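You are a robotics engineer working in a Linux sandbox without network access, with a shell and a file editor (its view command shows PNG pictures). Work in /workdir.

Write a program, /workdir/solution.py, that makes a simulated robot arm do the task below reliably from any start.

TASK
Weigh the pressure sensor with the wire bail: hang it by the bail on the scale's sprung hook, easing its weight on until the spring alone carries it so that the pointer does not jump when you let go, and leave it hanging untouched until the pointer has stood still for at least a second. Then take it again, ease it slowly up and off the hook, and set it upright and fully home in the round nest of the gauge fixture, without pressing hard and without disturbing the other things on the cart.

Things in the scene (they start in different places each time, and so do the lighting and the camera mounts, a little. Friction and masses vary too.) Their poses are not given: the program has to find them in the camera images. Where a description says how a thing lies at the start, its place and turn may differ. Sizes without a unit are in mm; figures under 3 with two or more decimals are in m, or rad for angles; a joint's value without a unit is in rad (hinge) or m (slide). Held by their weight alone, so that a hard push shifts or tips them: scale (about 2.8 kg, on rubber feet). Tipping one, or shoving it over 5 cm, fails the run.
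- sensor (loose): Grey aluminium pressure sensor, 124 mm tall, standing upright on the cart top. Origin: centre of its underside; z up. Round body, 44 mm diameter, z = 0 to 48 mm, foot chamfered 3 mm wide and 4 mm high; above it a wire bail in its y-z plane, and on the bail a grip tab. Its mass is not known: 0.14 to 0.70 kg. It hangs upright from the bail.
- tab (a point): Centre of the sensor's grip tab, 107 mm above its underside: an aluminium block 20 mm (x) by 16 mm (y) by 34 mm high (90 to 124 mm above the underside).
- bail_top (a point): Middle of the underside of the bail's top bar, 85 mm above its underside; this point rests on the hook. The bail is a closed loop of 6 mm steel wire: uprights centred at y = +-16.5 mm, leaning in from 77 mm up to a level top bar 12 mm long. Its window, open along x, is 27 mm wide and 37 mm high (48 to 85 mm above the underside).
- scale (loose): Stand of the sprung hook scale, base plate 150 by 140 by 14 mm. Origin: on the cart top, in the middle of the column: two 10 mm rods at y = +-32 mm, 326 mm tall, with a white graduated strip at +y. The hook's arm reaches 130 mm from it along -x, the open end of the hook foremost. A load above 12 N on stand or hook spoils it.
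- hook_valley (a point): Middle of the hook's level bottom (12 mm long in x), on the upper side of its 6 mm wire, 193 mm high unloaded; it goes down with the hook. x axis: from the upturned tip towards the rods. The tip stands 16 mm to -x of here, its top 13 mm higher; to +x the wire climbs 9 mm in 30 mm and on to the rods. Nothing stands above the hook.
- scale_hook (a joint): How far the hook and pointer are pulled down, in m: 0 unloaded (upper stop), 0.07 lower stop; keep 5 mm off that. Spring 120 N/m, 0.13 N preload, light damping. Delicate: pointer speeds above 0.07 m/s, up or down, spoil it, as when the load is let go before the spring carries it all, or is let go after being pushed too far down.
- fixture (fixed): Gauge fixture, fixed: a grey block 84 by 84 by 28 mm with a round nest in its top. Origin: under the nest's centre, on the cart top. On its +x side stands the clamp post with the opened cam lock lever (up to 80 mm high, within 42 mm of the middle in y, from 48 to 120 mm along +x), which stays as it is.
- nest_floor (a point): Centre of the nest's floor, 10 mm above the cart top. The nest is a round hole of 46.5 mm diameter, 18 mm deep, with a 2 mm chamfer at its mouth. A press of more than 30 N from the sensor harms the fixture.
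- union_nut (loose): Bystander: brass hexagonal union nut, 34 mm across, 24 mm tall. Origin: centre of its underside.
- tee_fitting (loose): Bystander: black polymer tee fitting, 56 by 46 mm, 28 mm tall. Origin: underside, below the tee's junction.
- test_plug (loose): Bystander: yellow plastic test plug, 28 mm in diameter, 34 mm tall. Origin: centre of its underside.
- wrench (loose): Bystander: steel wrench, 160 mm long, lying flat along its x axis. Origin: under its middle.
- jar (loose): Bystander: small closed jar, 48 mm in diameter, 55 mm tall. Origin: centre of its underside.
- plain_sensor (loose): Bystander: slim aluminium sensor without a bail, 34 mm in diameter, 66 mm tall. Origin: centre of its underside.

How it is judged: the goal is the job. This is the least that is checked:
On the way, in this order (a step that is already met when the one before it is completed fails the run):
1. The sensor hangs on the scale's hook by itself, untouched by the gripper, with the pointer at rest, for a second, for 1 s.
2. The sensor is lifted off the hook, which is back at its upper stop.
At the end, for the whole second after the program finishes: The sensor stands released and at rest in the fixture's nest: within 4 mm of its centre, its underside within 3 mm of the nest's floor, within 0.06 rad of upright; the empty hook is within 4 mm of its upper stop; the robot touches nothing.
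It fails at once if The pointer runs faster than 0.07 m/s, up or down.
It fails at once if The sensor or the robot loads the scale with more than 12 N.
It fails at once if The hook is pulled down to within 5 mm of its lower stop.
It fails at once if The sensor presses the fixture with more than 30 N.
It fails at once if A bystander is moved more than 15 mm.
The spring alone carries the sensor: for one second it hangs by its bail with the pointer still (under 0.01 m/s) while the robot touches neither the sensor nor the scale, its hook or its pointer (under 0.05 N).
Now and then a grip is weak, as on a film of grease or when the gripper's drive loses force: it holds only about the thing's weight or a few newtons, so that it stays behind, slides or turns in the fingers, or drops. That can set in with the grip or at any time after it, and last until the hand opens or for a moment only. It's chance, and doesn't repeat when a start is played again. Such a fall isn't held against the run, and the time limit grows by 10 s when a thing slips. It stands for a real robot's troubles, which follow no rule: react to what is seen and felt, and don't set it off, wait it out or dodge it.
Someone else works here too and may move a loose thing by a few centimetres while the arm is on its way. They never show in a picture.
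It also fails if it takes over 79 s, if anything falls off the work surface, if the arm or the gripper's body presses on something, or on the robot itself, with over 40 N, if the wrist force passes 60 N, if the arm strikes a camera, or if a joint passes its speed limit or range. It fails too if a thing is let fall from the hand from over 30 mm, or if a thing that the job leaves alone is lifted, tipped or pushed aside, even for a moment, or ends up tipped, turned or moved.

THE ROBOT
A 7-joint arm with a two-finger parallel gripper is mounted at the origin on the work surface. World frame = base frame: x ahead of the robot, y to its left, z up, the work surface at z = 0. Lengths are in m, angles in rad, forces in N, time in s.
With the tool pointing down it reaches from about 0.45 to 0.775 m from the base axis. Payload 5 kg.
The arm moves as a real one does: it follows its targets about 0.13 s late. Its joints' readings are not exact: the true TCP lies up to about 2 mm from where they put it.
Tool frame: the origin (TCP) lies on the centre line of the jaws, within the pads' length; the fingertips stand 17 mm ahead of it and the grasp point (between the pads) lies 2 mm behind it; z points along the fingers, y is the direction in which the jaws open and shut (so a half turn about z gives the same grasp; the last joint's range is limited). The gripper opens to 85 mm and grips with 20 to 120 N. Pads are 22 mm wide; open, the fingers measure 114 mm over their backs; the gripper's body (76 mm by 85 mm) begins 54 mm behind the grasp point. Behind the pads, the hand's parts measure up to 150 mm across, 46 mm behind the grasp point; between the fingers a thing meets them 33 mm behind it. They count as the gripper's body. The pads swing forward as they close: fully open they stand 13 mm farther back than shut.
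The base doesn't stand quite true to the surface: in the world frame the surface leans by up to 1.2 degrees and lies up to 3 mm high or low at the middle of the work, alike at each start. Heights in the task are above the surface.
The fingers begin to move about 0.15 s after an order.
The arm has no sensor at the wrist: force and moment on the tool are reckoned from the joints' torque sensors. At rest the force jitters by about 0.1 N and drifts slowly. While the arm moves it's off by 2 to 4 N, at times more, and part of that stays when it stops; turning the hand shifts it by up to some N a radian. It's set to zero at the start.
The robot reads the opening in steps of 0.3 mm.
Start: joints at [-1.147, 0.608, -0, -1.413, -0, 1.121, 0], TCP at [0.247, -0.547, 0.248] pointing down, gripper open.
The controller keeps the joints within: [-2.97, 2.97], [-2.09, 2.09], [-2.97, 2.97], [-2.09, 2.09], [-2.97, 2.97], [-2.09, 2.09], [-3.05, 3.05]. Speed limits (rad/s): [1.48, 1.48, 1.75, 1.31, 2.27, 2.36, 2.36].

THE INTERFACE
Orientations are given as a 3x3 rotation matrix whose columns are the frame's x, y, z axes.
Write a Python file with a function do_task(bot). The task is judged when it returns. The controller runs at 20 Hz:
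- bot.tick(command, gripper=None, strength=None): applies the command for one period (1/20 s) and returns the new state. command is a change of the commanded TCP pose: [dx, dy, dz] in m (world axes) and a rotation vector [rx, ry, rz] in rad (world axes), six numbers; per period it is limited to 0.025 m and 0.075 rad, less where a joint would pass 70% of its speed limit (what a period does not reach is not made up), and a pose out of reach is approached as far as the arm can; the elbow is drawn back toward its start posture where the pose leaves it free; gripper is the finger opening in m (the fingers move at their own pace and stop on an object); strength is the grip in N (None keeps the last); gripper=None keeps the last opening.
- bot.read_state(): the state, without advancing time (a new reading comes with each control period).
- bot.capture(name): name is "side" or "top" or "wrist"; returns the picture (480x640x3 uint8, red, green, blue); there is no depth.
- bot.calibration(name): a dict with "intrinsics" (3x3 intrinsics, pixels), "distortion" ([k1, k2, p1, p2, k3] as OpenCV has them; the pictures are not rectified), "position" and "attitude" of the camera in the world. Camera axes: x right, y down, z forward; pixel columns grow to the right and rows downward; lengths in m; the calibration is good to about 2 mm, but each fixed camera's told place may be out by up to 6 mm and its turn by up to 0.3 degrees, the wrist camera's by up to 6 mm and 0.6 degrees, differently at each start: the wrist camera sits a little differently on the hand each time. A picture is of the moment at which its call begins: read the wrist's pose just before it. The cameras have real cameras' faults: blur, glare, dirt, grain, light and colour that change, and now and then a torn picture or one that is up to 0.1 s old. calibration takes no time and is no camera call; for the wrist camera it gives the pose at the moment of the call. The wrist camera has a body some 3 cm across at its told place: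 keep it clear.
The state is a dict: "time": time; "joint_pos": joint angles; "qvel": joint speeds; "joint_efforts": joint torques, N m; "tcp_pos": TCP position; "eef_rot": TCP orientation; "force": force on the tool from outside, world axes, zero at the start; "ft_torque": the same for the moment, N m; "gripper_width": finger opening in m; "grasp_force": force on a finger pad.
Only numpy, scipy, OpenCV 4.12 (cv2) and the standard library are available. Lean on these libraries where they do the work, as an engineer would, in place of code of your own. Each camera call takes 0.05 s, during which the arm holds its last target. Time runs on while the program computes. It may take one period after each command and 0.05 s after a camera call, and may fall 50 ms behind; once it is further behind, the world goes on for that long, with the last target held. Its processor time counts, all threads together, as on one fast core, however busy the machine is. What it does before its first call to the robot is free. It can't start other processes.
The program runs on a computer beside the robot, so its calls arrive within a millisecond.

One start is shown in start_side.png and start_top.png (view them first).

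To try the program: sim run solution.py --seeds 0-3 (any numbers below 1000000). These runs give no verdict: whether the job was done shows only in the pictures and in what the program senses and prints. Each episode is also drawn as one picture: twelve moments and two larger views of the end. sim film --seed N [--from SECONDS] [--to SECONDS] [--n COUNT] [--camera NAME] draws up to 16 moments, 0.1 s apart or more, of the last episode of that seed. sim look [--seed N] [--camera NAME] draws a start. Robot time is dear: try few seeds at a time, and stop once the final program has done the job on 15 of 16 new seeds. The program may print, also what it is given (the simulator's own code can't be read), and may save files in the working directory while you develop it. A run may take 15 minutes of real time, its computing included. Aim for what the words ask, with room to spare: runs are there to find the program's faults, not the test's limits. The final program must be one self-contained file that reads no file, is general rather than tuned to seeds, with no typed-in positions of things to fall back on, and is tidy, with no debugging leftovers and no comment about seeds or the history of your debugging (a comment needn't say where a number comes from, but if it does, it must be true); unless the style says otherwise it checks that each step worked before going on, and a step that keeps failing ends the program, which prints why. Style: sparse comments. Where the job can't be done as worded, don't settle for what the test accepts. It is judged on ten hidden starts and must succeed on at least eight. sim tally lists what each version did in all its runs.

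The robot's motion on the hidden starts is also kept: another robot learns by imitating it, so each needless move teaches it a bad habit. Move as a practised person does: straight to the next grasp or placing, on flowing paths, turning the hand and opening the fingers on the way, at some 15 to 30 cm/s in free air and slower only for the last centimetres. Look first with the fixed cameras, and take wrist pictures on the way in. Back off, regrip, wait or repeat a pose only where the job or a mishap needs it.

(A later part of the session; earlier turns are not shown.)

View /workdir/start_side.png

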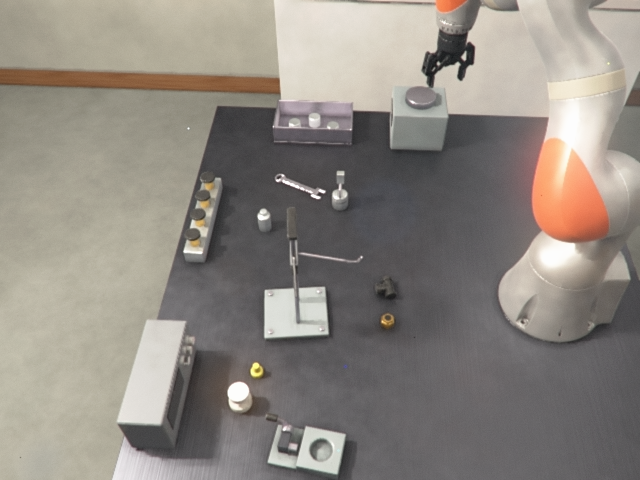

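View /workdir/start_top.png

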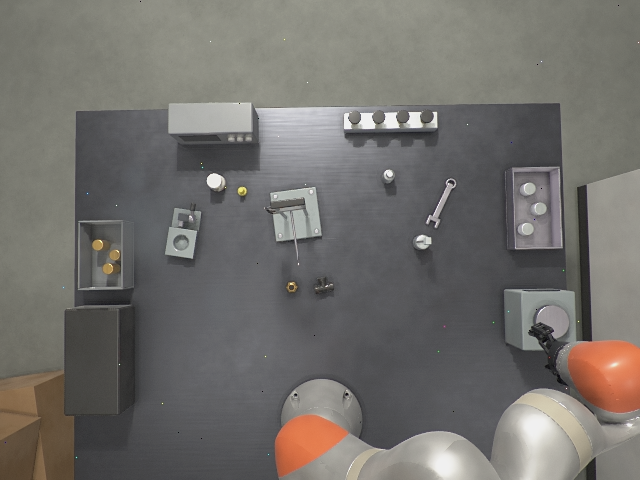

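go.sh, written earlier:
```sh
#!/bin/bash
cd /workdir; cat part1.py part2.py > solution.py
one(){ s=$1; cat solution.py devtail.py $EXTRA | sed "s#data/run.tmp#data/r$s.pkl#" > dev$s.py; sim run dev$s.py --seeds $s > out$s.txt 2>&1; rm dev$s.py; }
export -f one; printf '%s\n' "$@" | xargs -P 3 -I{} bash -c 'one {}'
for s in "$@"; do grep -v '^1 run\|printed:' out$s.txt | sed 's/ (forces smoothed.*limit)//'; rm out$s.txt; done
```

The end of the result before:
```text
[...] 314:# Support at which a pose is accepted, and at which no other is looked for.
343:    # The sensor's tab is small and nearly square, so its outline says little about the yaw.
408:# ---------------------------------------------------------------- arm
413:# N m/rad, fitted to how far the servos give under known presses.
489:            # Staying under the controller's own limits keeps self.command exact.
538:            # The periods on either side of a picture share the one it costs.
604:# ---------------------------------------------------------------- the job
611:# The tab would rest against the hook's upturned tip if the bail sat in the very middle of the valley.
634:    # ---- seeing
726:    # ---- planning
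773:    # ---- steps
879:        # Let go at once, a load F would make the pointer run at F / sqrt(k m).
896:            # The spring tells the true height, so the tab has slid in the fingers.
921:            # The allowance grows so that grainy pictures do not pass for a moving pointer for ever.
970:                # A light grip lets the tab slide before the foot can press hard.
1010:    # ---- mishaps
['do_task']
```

```bash
cd /workdir; md5sum solution.py; sim run solution.py --seeds 100-103
```

```text
553893119a7e5ed03f11ac2241f30051  solution.py
seed 100: ran (24.59 s, 0.69 s of it while the program computed)
  peaks (forces smoothed over 0.04 s; joint_speed as a share of its limit): {'wrist_N': 10.93, 'joint_speed': 0.51}
  printed:
    weighed: the spring carries 4.43 N
    done: the sensor is weighed and stands in the nest
seed 101: ran (23.18 s, 0.78 s of it while the program computed)
  peaks (forces smoothed over 0.04 s; joint_speed as a share of its limit): {'wrist_N': 12.07, 'joint_speed': 0.48}
  printed:
    weighed: the spring carries 6.55 N
    done: the sensor is weighed and stands in the nest
seed 102: ran (23.07 s, 0.72 s of it while the program computed)
  peaks (forces smoothed over 0.04 s; joint_speed as a share of its limit): {'wrist_N': 9.4, 'joint_speed': 0.35}; upsets: ['sensor was moved 26 mm at 1.7 s']
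  printed:
    weighed: the spring carries 2.95 N
    done: the sensor is weighed and stands in the nest
seed 103: ran (23.53 s, 0.68 s of it while the program computed)
  peaks (forces smoothed over 0.04 s; joint_speed as a share of its limit): {'wrist_N': 7.51, 'joint_speed': 0.52}; upsets: ['sensor was moved 18 mm at 3.4 s']
  printed:
    weighed: the spring carries 5.22 N
    done: the sensor is weighed and stands in the nest
seed 100 drawn, picture: /workdir/pics/film_57_100.png
seed 101 drawn, picture: /workdir/pics/film_57_101.png
seed 102 drawn, picture: /workdir/pics/film_57_102.png
seed 103 drawn, picture: /workdir/pics/film_57_103.png
4 run
```

View /workdir/pics/film_57_103.png

```bash
cd /workdir; sim run solution.py --seeds 104-107 | sed 's/ (forces smoothed.*limit)//'
```

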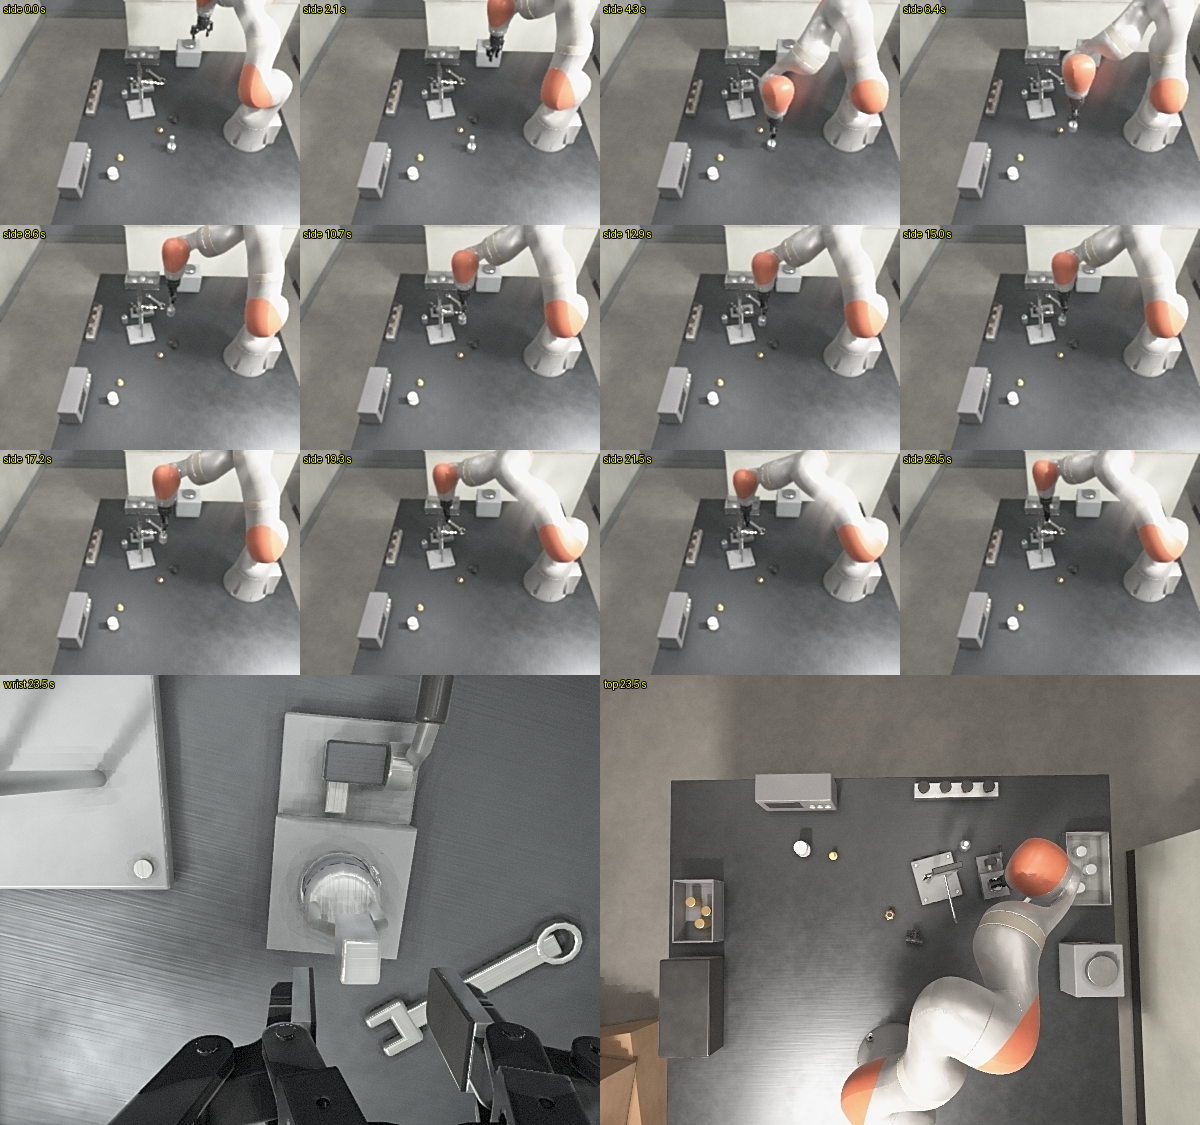

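```text
seed 104: ran (24.77 s, 0.78 s of it while the program computed)
  peaks: {'wrist_N': 14.69, 'joint_speed': 0.49}
  printed:
    weighed: the spring carries 6.31 N
    done: the sensor is weighed and stands in the nest
seed 105: ran (23.75 s, 0.95 s of it while the program computed)
  peaks: {'wrist_N': 9.32, 'joint_speed': 0.45}; upsets: ['sensor was moved 29 mm at 2.1 s']
  printed:
    weighed: the spring carries 5.15 N
    done: the sensor is weighed and stands in the nest
seed 106: ran (23.15 s, 0.7 s of it while the program computed)
  peaks: {'wrist_N': 13.28, 'joint_speed': 0.5}
  printed:
    weighed: the spring carries 2.92 N
    done: the sensor is weighed and stands in the nest
seed 107: ran (21.24 s, 0.69 s of it while the program computed)
  peaks: {'wrist_N': 13.47, 'joint_speed': 0.4}
  printed:
    weighed: the spring carries 3.76 N
    done: the sensor is weighed and stands in the nest
seed 104 drawn, picture: /workdir/pics/film_61_104.png
seed 105 drawn, picture: /workdir/pics/film_61_105.png
seed 106 drawn, picture: /workdir/pics/film_61_106.png
seed 107 drawn, picture: /workdir/pics/film_61_107.png
4 run
```

```bash
cd /workdir; sim run solution.py --seeds 108-111 | sed 's/ (forces smoothed.*limit)//'
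```

```text
seed 108: ran (22.57 s, 0.67 s of it while the program computed)
  peaks: {'wrist_N': 10.54, 'joint_speed': 0.38}; upsets: ['sensor was moved 27 mm at 2.0 s']
  printed:
    weighed: the spring carries 6.69 N
    done: the sensor is weighed and stands in the nest
seed 109: ran (26.37 s, 0.92 s of it while the program computed)
  peaks: {'wrist_N': 15.82, 'joint_speed': 0.51}
  printed:
    weighed: the spring carries 6.95 N
    done: the sensor is weighed and stands in the nest
seed 110: ran (23.43 s, 0.73 s of it while the program computed)
  peaks: {'wrist_N': 10.65, 'joint_speed': 0.51}
  printed:
    weighed: the spring carries 4.61 N
    done: the sensor is weighed and stands in the nest
seed 111: ran (23.54 s, 0.79 s of it while the program computed)
  peaks: {'wrist_N': 10.17, 'joint_speed': 0.51}
  printed:
    weighed: the spring carries 3.46 N
    done: the sensor is weighed and stands in the nest
seed 108 drawn, picture: /workdir/pics/film_65_108.png
seed 109 drawn, picture: /workdir/pics/film_65_109.png
seed 110 drawn, picture: /workdir/pics/film_65_110.png
seed 111 drawn, picture: /workdir/pics/film_65_111.png
4 run
```

```bash
cd /workdir; sim run solution.py --seeds 112-115 | sed 's/ (forces smoothed.*limit)//'
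```

```text
seed 112: ran (26.37 s, 0.68 s of it while the program computed)
  peaks: {'wrist_N': 8.3, 'joint_speed': 0.5}
  printed:
    weighed: the spring carries 5.98 N
    done: the sensor is weighed and stands in the nest
seed 113: ran (24.56 s, 0.71 s of it while the program computed)
  peaks: {'wrist_N': 9.41, 'joint_speed': 0.5}
  printed:
    weighed: the spring carries 6.96 N
    done: the sensor is weighed and stands in the nest
seed 114: ran (23.02 s, 0.68 s of it while the program computed)
  peaks: {'wrist_N': 9.33, 'joint_speed': 0.53}
  printed:
    weighed: the spring carries 2.20 N
    done: the sensor is weighed and stands in the nest
seed 115: ran (21.77 s, 0.82 s of it while the program computed)
  peaks: {'wrist_N': 6.84, 'joint_speed': 0.47}
  printed:
    weighed: the spring carries 3.43 N
    done: the sensor is weighed and stands in the nest
seed 112 drawn, picture: /workdir/pics/film_69_112.png
seed 113 drawn, picture: /workdir/pics/film_69_113.png
seed 114 drawn, picture: /workdir/pics/film_69_114.png
seed 115 drawn, picture: /workdir/pics/film_69_115.png
4 run
```

```bash
cd /workdir; python3 - <<'E'
import cv2,glob,numpy as np
t=[]
for s in range(100,116):
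    im=cv2.imread(glob.glob(f'pics/film_*_{s}.png')[0])[675:,:600]
    im=cv2.resize(im,(400,300),interpolation=cv2.INTER_AREA);cv2.putText(im,str(s),(330,25),0,.8,(0,255,255),2);t.append(im)
cv2.imwrite('z.png',np.vstack([np.hstack(t[i:i+4]) for i in range(0,16,4)]))
E
sim film --seed 113 --from 8 --to 19 --n 16 --camera wrist; EXTRA=fault.py ./go.sh 21 22 26 | cut -c1-330; md5sum solution.py
```

View /workdir/z.png

```text
picture: /workdir/pics/part_3_113.png
seed 21: ran (13.27 s, 1.43 s of it while the program computed)
  peaks: {'wrist_N': 4.39, 'joint_speed': 0.49}
    8.0 s: the sensor slipped
    stopped: the sensor is nowhere seen standing; it may have toppled
    0.82 pick | 5.62 take | held [-0.08  0.44  0.11  0.08 -0.03 -0.07] | 6.42 bring_to_hook | 8.02 recover | 8.27 find_sensor
seed 21 drawn, picture: /workdir/pics/film_70_21.png
seed 22: ran (31.16 s, 1.61 s of it while the program computed)
  peaks: {'wrist_N': 9.1, 'joint_speed': 0.51}
    weighed: the spring carries 1.88 N
    17.0 s: the sensor slipped
    21.0 s: the sensor slipped
    done: the sensor is weighed and stands in the nest
    0.85 pick | 5.80 take | held [-0.12  0.27  0.11  0.02 -0.01 -0.06] | 6.60 bring_to_hook | load [-0.26 -0.03 -1.88] | 10.21 lower_onto_hook | 11.76 let_hang | load [-0.15  0.03  0.04] | 12.41 ease_grip | 13.31 wait_until_still | 15.41 take_from_hook | 15.41 take | held [ 0.59 -0.01  0.1   0.07  0.25 -0.09] | 16.11 bring_to_ne
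seed 22 drawn, picture: /workdir/pics/film_71_22.png
seed 26: ran (13.3 s, 1.15 s of it while the program computed)
  peaks: {'wrist_N': 4.96, 'joint_speed': 0.55}
    8.2 s: the sensor slipped
    stopped: the sensor is nowhere seen standing; it may have toppled
    0.84 pick | 5.29 take | held [-0.07  0.11  0.11 -0.11 -0.01  0.04] | 6.09 bring_to_hook | 8.19 recover | 8.44 find_sensor
seed 26 drawn, picture: /workdir/pics/film_72_26.png
553893119a7e5ed03f11ac2241f30051  solution.py
```

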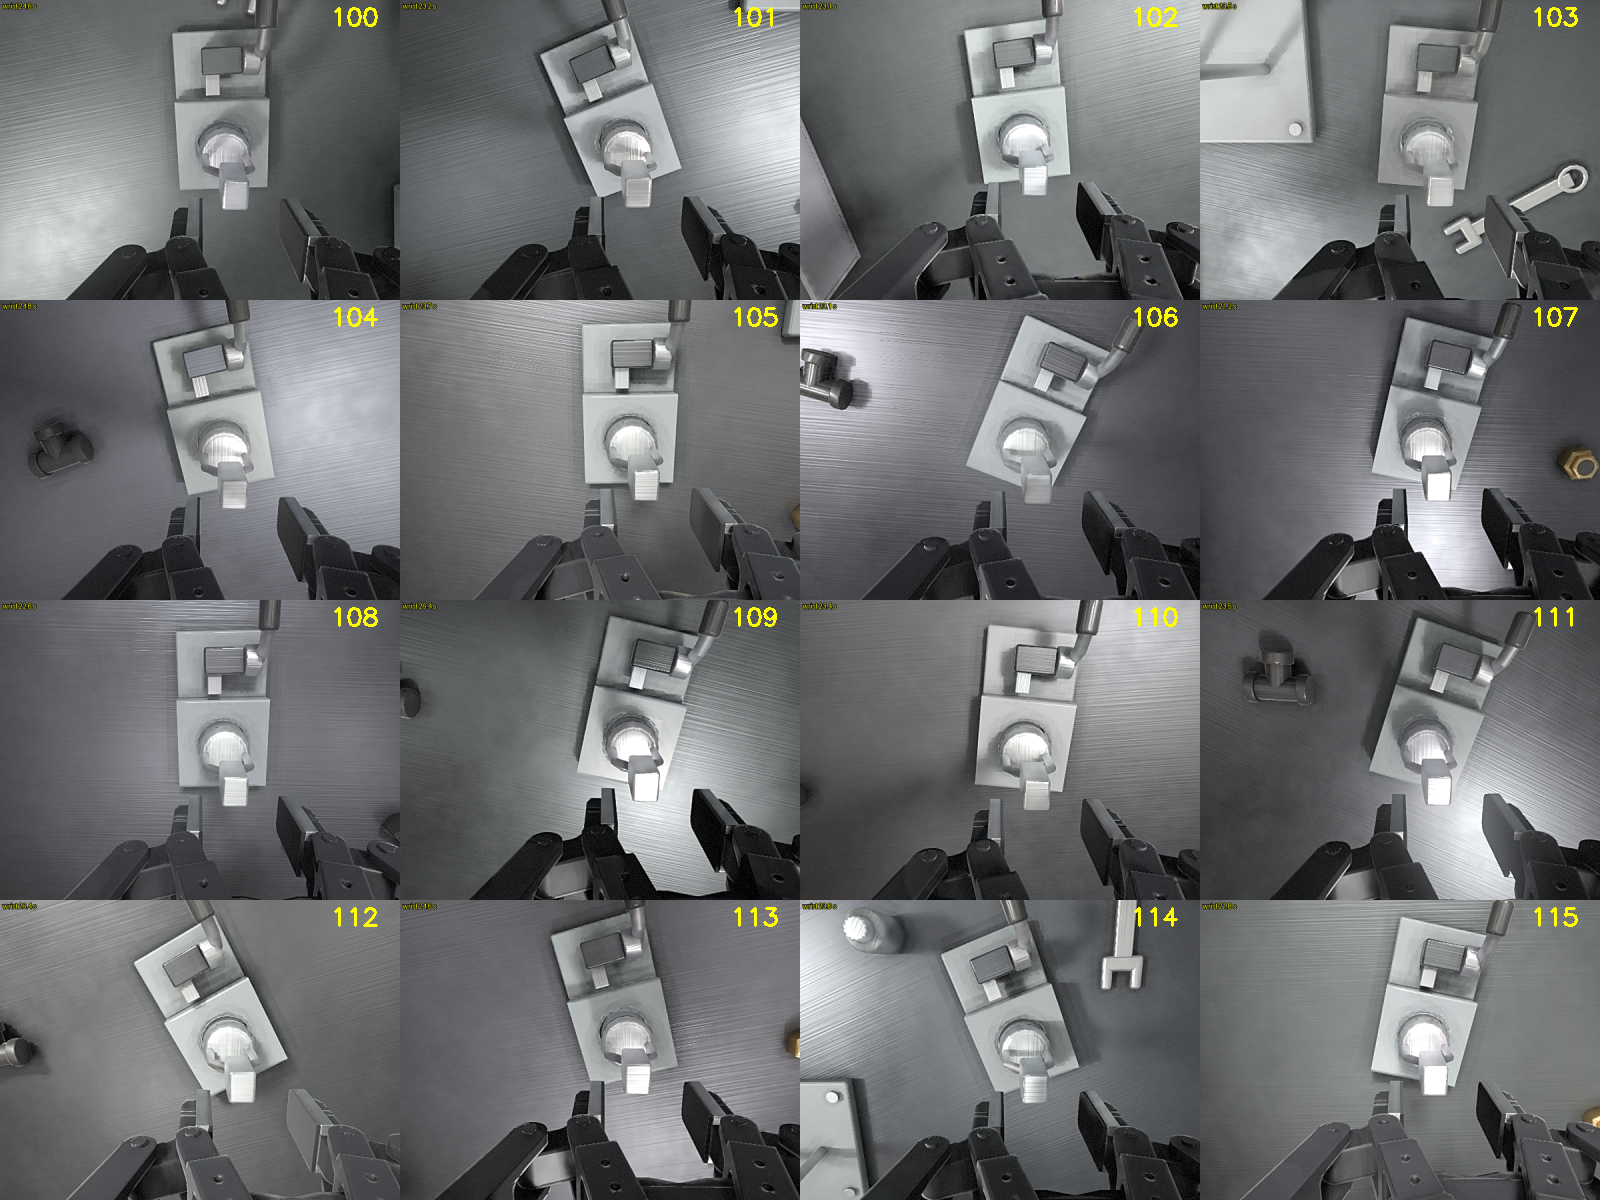

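View /workdir/pics/film_70_21.png

View /workdir/pics/part_3_113.png

```bash
cd /workdir; python3 -c "
import pickle,numpy as np
L,P,E,X=pickle.load(open('data/r22.pkl','rb'))
print(E)
for r in L:
  if 16.<r['time']<25 and (round(r['time']*20)%4==0): print('%.2f g %.3f w %.2f f %.2f'%(r['time'],r['g']*1e3,r['gripper_width']*1e3,r['grasp_force']),np.round(r['force'],1),np.round(r['pose'],3))
"; sim tally | tail -15
```

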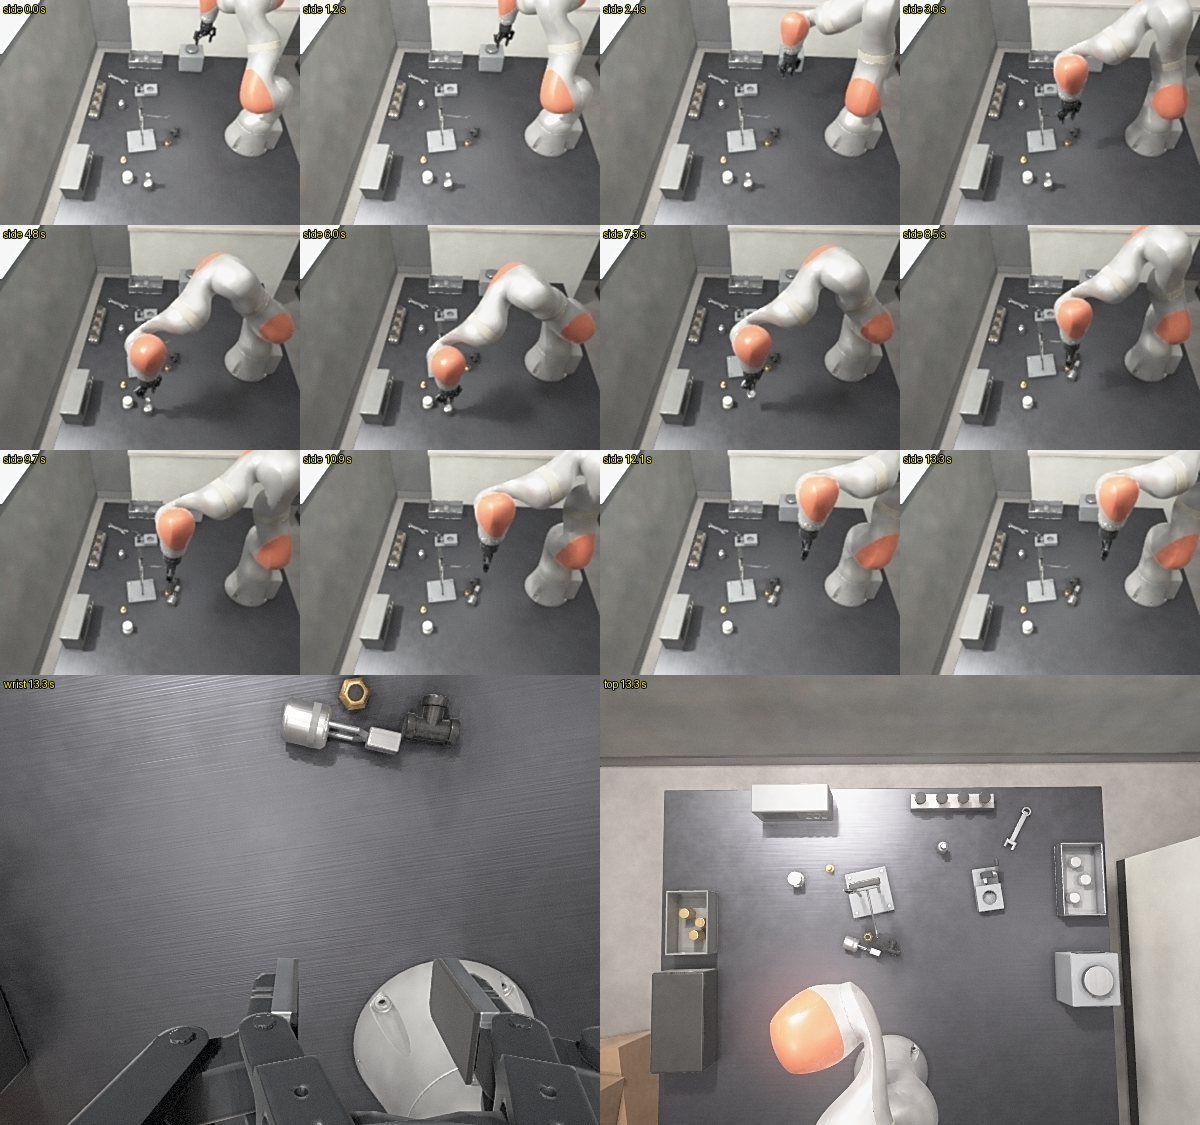

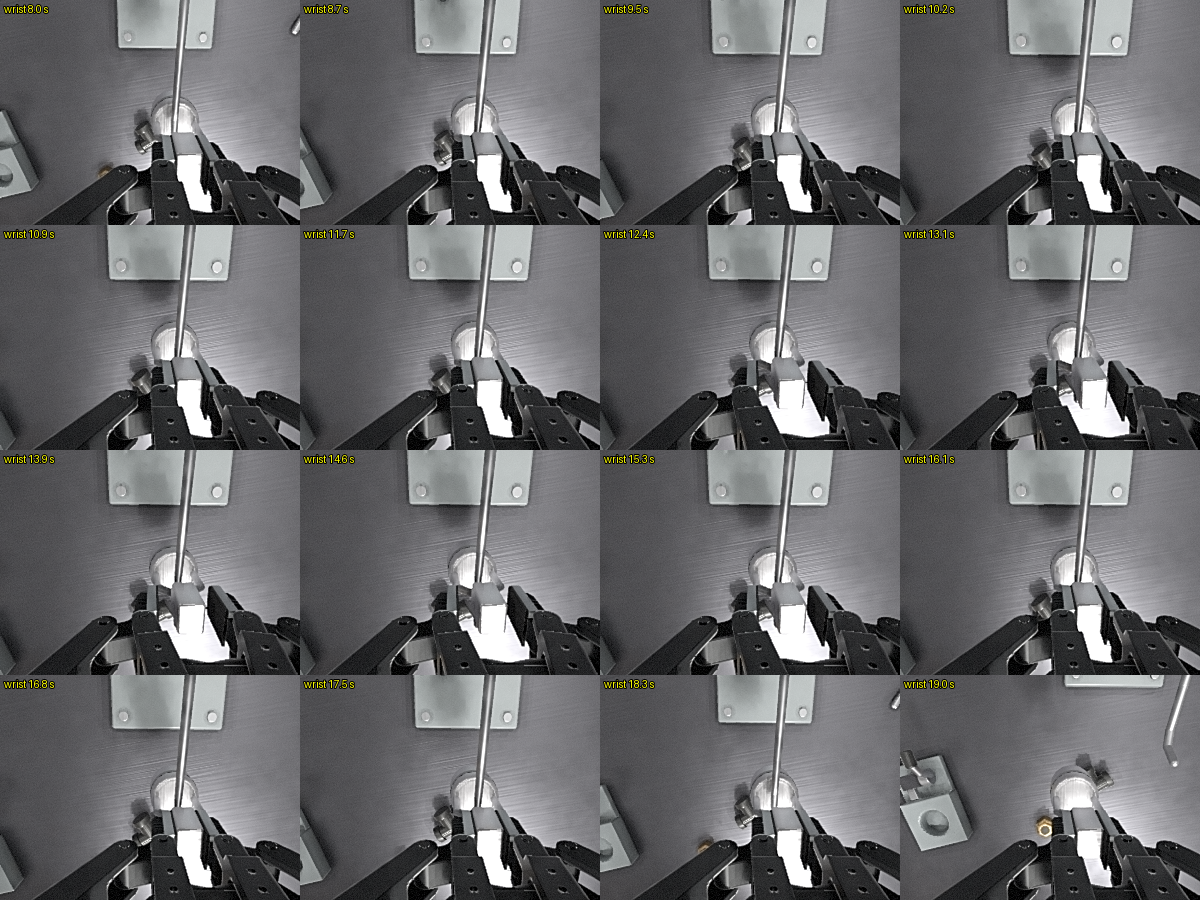

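```text
['0.85 pick', '5.80 take', 'held [-0.12  0.27  0.11  0.02 -0.01 -0.06]', '6.60 bring_to_hook', 'load [-0.26 -0.03 -1.88]', '10.21 lower_onto_hook', '11.76 let_hang', 'load [-0.15  0.03  0.04]', '12.41 ease_grip', '13.31 wait_until_still', '15.41 take_from_hook', '15.41 take', 'held [ 0.59 -0.01  0.1   0.07  0.25 -0.09]', '16.11 bring_to_nest', '17.01 recover', '17.06 lower_onto_hook', '17.51 let_hang', 'load [-0.12  0.03 -0.15]', 'load [-0.08  0.   -0.  ]', '18.86 ease_grip', '19.56 take_from_hook', '20.11 take', 'held [-0.06  0.15  0.    0.01 -0.31 -0.01]', '20.81 bring_to_nest', '21.01 recover', '21.06 lower_onto_hook', '21.31 let_hang', 'load [-0.22 -0.09 -0.02]', '21.91 ease_grip', '22.81 take_from_hook', '22.81 take', 'held [ 0.69  0.02  0.01  0.04 -0.11 -0.05]', '23.51 bring_to_nest', '26.16 set_down', 'foot 0.0']
16.01 g 14.000 w 15.66 f 27.57 [-0.1 -2.4  1. ] [ 0.495 -0.03   0.204  0.308]
16.21 g 15.984 w 15.31 f 49.29 [ 1.  -1.8 -0.5] [ 0.495 -0.03   0.208  0.308]
16.61 g 15.984 w 16.01 f 0.65 [ 0.4 -0.4 -0.7] [ 0.495 -0.03   0.22   0.308]
16.81 g 15.984 w 16.01 f 0.43 [ 1.1  0.2 -1. ] [ 0.495 -0.03   0.228  0.308]
17.01 g 15.984 w 16.01 f 0.44 [ 0.6 -1.4 -2.2] [ 0.493 -0.03   0.236  0.308]
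17.21 g 15.984 w 16.01 f 0.18 [ 1.8 -1.5  0.7] [ 0.493 -0.03   0.231  0.308]
17.41 g 15.984 w 16.01 f 0.21 [ 1.8 -0.9  0.1] [ 0.493 -0.03   0.231  0.308]
18.21 g 15.984 w 16.01 f 0.19 [ 1.9 -0.8  0.5] [ 0.493 -0.03   0.233  0.308]
19.01 g 15.984 w 16.01 f 0.19 [ 2.9 -0.8  1.3] [ 0.493 -0.03   0.233  0.308]
19.21 g 16.035 w 16.01 f 0.19 [ 2.8 -0.6  1.1] [ 0.493 -0.03   0.233  0.308]
19.41 g 34.000 w 16.01 f 0.00 [ 2.7 -0.5  1. ] [ 0.493 -0.03   0.233  0.308]
19.61 g 34.000 w 33.76 f 0.00 [ 2.9 -0.6  1.3] [ 0.493 -0.03   0.231  0.308]
19.81 g 34.000 w 34.10 f 0.00 [ 1.9 -0.6  0.7] [ 0.494 -0.03   0.219  0.308]
20.01 g 34.000 w 34.10 f 0.00 [ 0.5 -2.4  1.3] [ 0.494 -0.03   0.207  0.308]
20.21 g 21.000 w 34.10 f 0.00 [ 1.8 -1.3 -0.4] [ 0.494 -0.03   0.203  0.308]
20.41 g 18.600 w 20.88 f 0.00 [ 1.5 -0.1  1.3] [ 0.494 -0.03   0.203  0.308]
20.61 g 14.000 w 17.40 f 0.00 [ 1.7 -0.1  1.1] [ 0.494 -0.03   0.203  0.308]
21.01 g 14.000 w 16.01 f 8.30 [ 1.8 -0.1  0.5] [ 0.494 -0.03   0.209  0.308]
21.21 g 14.000 w 16.01 f 7.58 [ 2.2 -0.7  1.6] [ 0.494 -0.03   0.204  0.308]
22.01 g 15.920 w 16.01 f 7.58 [ 1.8 -0.2  1.7] [ 0.494 -0.03   0.203  0.308]
22.21 g 15.962 w 16.01 f 4.27 [ 1.8 -0.2  1.7] [ 0.494 -0.03   0.203  0.308]
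22.41 g 15.999 w 16.01 f 0.97 [ 1.9 -0.1  1.6] [ 0.494 -0.03   0.203  0.308]
22.61 g 34.000 w 16.01 f 0.03 [ 1.7 -0.3  1.7] [ 0.494 -0.03   0.203  0.308]
22.81 g 34.000 w 29.23 f 0.00 [ 1.6 -0.1  1.9] [ 0.494 -0.03   0.203  0.308]
23.01 g 21.000 w 28.19 f 0.00 [ 1.7 -0.3  1.7] [ 0.494 -0.03   0.203  0.308]
23.21 g 16.200 w 19.84 f 0.00 [ 1.7 -0.2  1.7] [ 0.494 -0.03   0.203  0.308]
23.41 g 14.000 w 15.66 f 27.59 [ 1.6 -0.1  1.6] [ 0.494 -0.03   0.203  0.308]
23.61 g 14.000 w 15.31 f 49.29 [1.  0.3 0.7] [ 0.494 -0.03   0.207  0.308]
24.01 g 14.000 w 15.31 f 49.21 [ 1.1 -1.2 -0.2] [ 0.494 -0.03   0.22   0.308]
24.21 g 14.000 w 15.31 f 49.15 [ 0.3 -1.5 -2.8] [ 0.494 -0.03   0.228  0.308]
24.41 g 14.000 w 15.31 f 49.14 [ 1.4 -0.5 -1.9] [ 0.49  -0.031  0.238  0.308]
24.61 g 14.000 w 15.31 f 49.14 [ 3.4  0.7 -1.3] [ 0.47  -0.038  0.24   0.308]
24.81 g 14.000 w 15.31 f 49.08 [ 1.1  2.2 -1.5] [ 0.455 -0.053  0.24   0.308]
versions 1-35: 45 runs
version 36, dev24.py: 1 runs, on seeds 24; peak wrist force 16 N, highest fall 0 mm, largest shift of a thing to be left alone 0 mm
version 37, dev26.py: 1 runs, on seeds 26; peak wrist force 5 N, highest fall 86 mm, largest shift of a thing to be left alone 0 mm
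version 38, dev27.py: 1 runs, on seeds 27; peak wrist force 16 N, highest fall 28 mm, largest shift of a thing to be left alone 0 mm
version 39, dev26.py: 1 runs, on seeds 26; peak wrist force 5 N, highest fall 86 mm, largest shift of a thing to be left alone 0 mm
version 40, dev25.py: 1 runs, on seeds 25; peak wrist force 6 N, highest fall 61 mm, largest shift of a thing to be left alone 0 mm
version 41, dev27.py: 1 runs, on seeds 27; peak wrist force 6 N, highest fall 23 mm, largest shift of a thing to be left alone 0 mm
version 42, dev25.py: 1 runs, on seeds 25; peak wrist force 6 N, highest fall 40 mm, largest shift of a thing to be left alone 0 mm
version 43, dev25.py: 1 runs, on seeds 25; peak wrist force 6 N, highest fall 34 mm, largest shift of a thing to be left alone 0 mm
version 44, solution.py as it stands: 16 runs, on seeds 100-115; peak wrist force 16 N, highest fall 0 mm, largest shift of a thing to be left alone 0 mm
version 45, dev26.py: 1 runs, on seeds 26; peak wrist force 5 N, highest fall 86 mm, largest shift of a thing to be left alone 10 mm
version 46, dev21.py: 1 runs, on seeds 21; peak wrist force 4 N, highest fall 82 mm, largest shift of a thing to be left alone 0 mm
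version 47, dev22.py: 1 runs, on seeds 22; peak wrist force 9 N, highest fall 0 mm, largest shift of a thing to be left alone 0 mm
```

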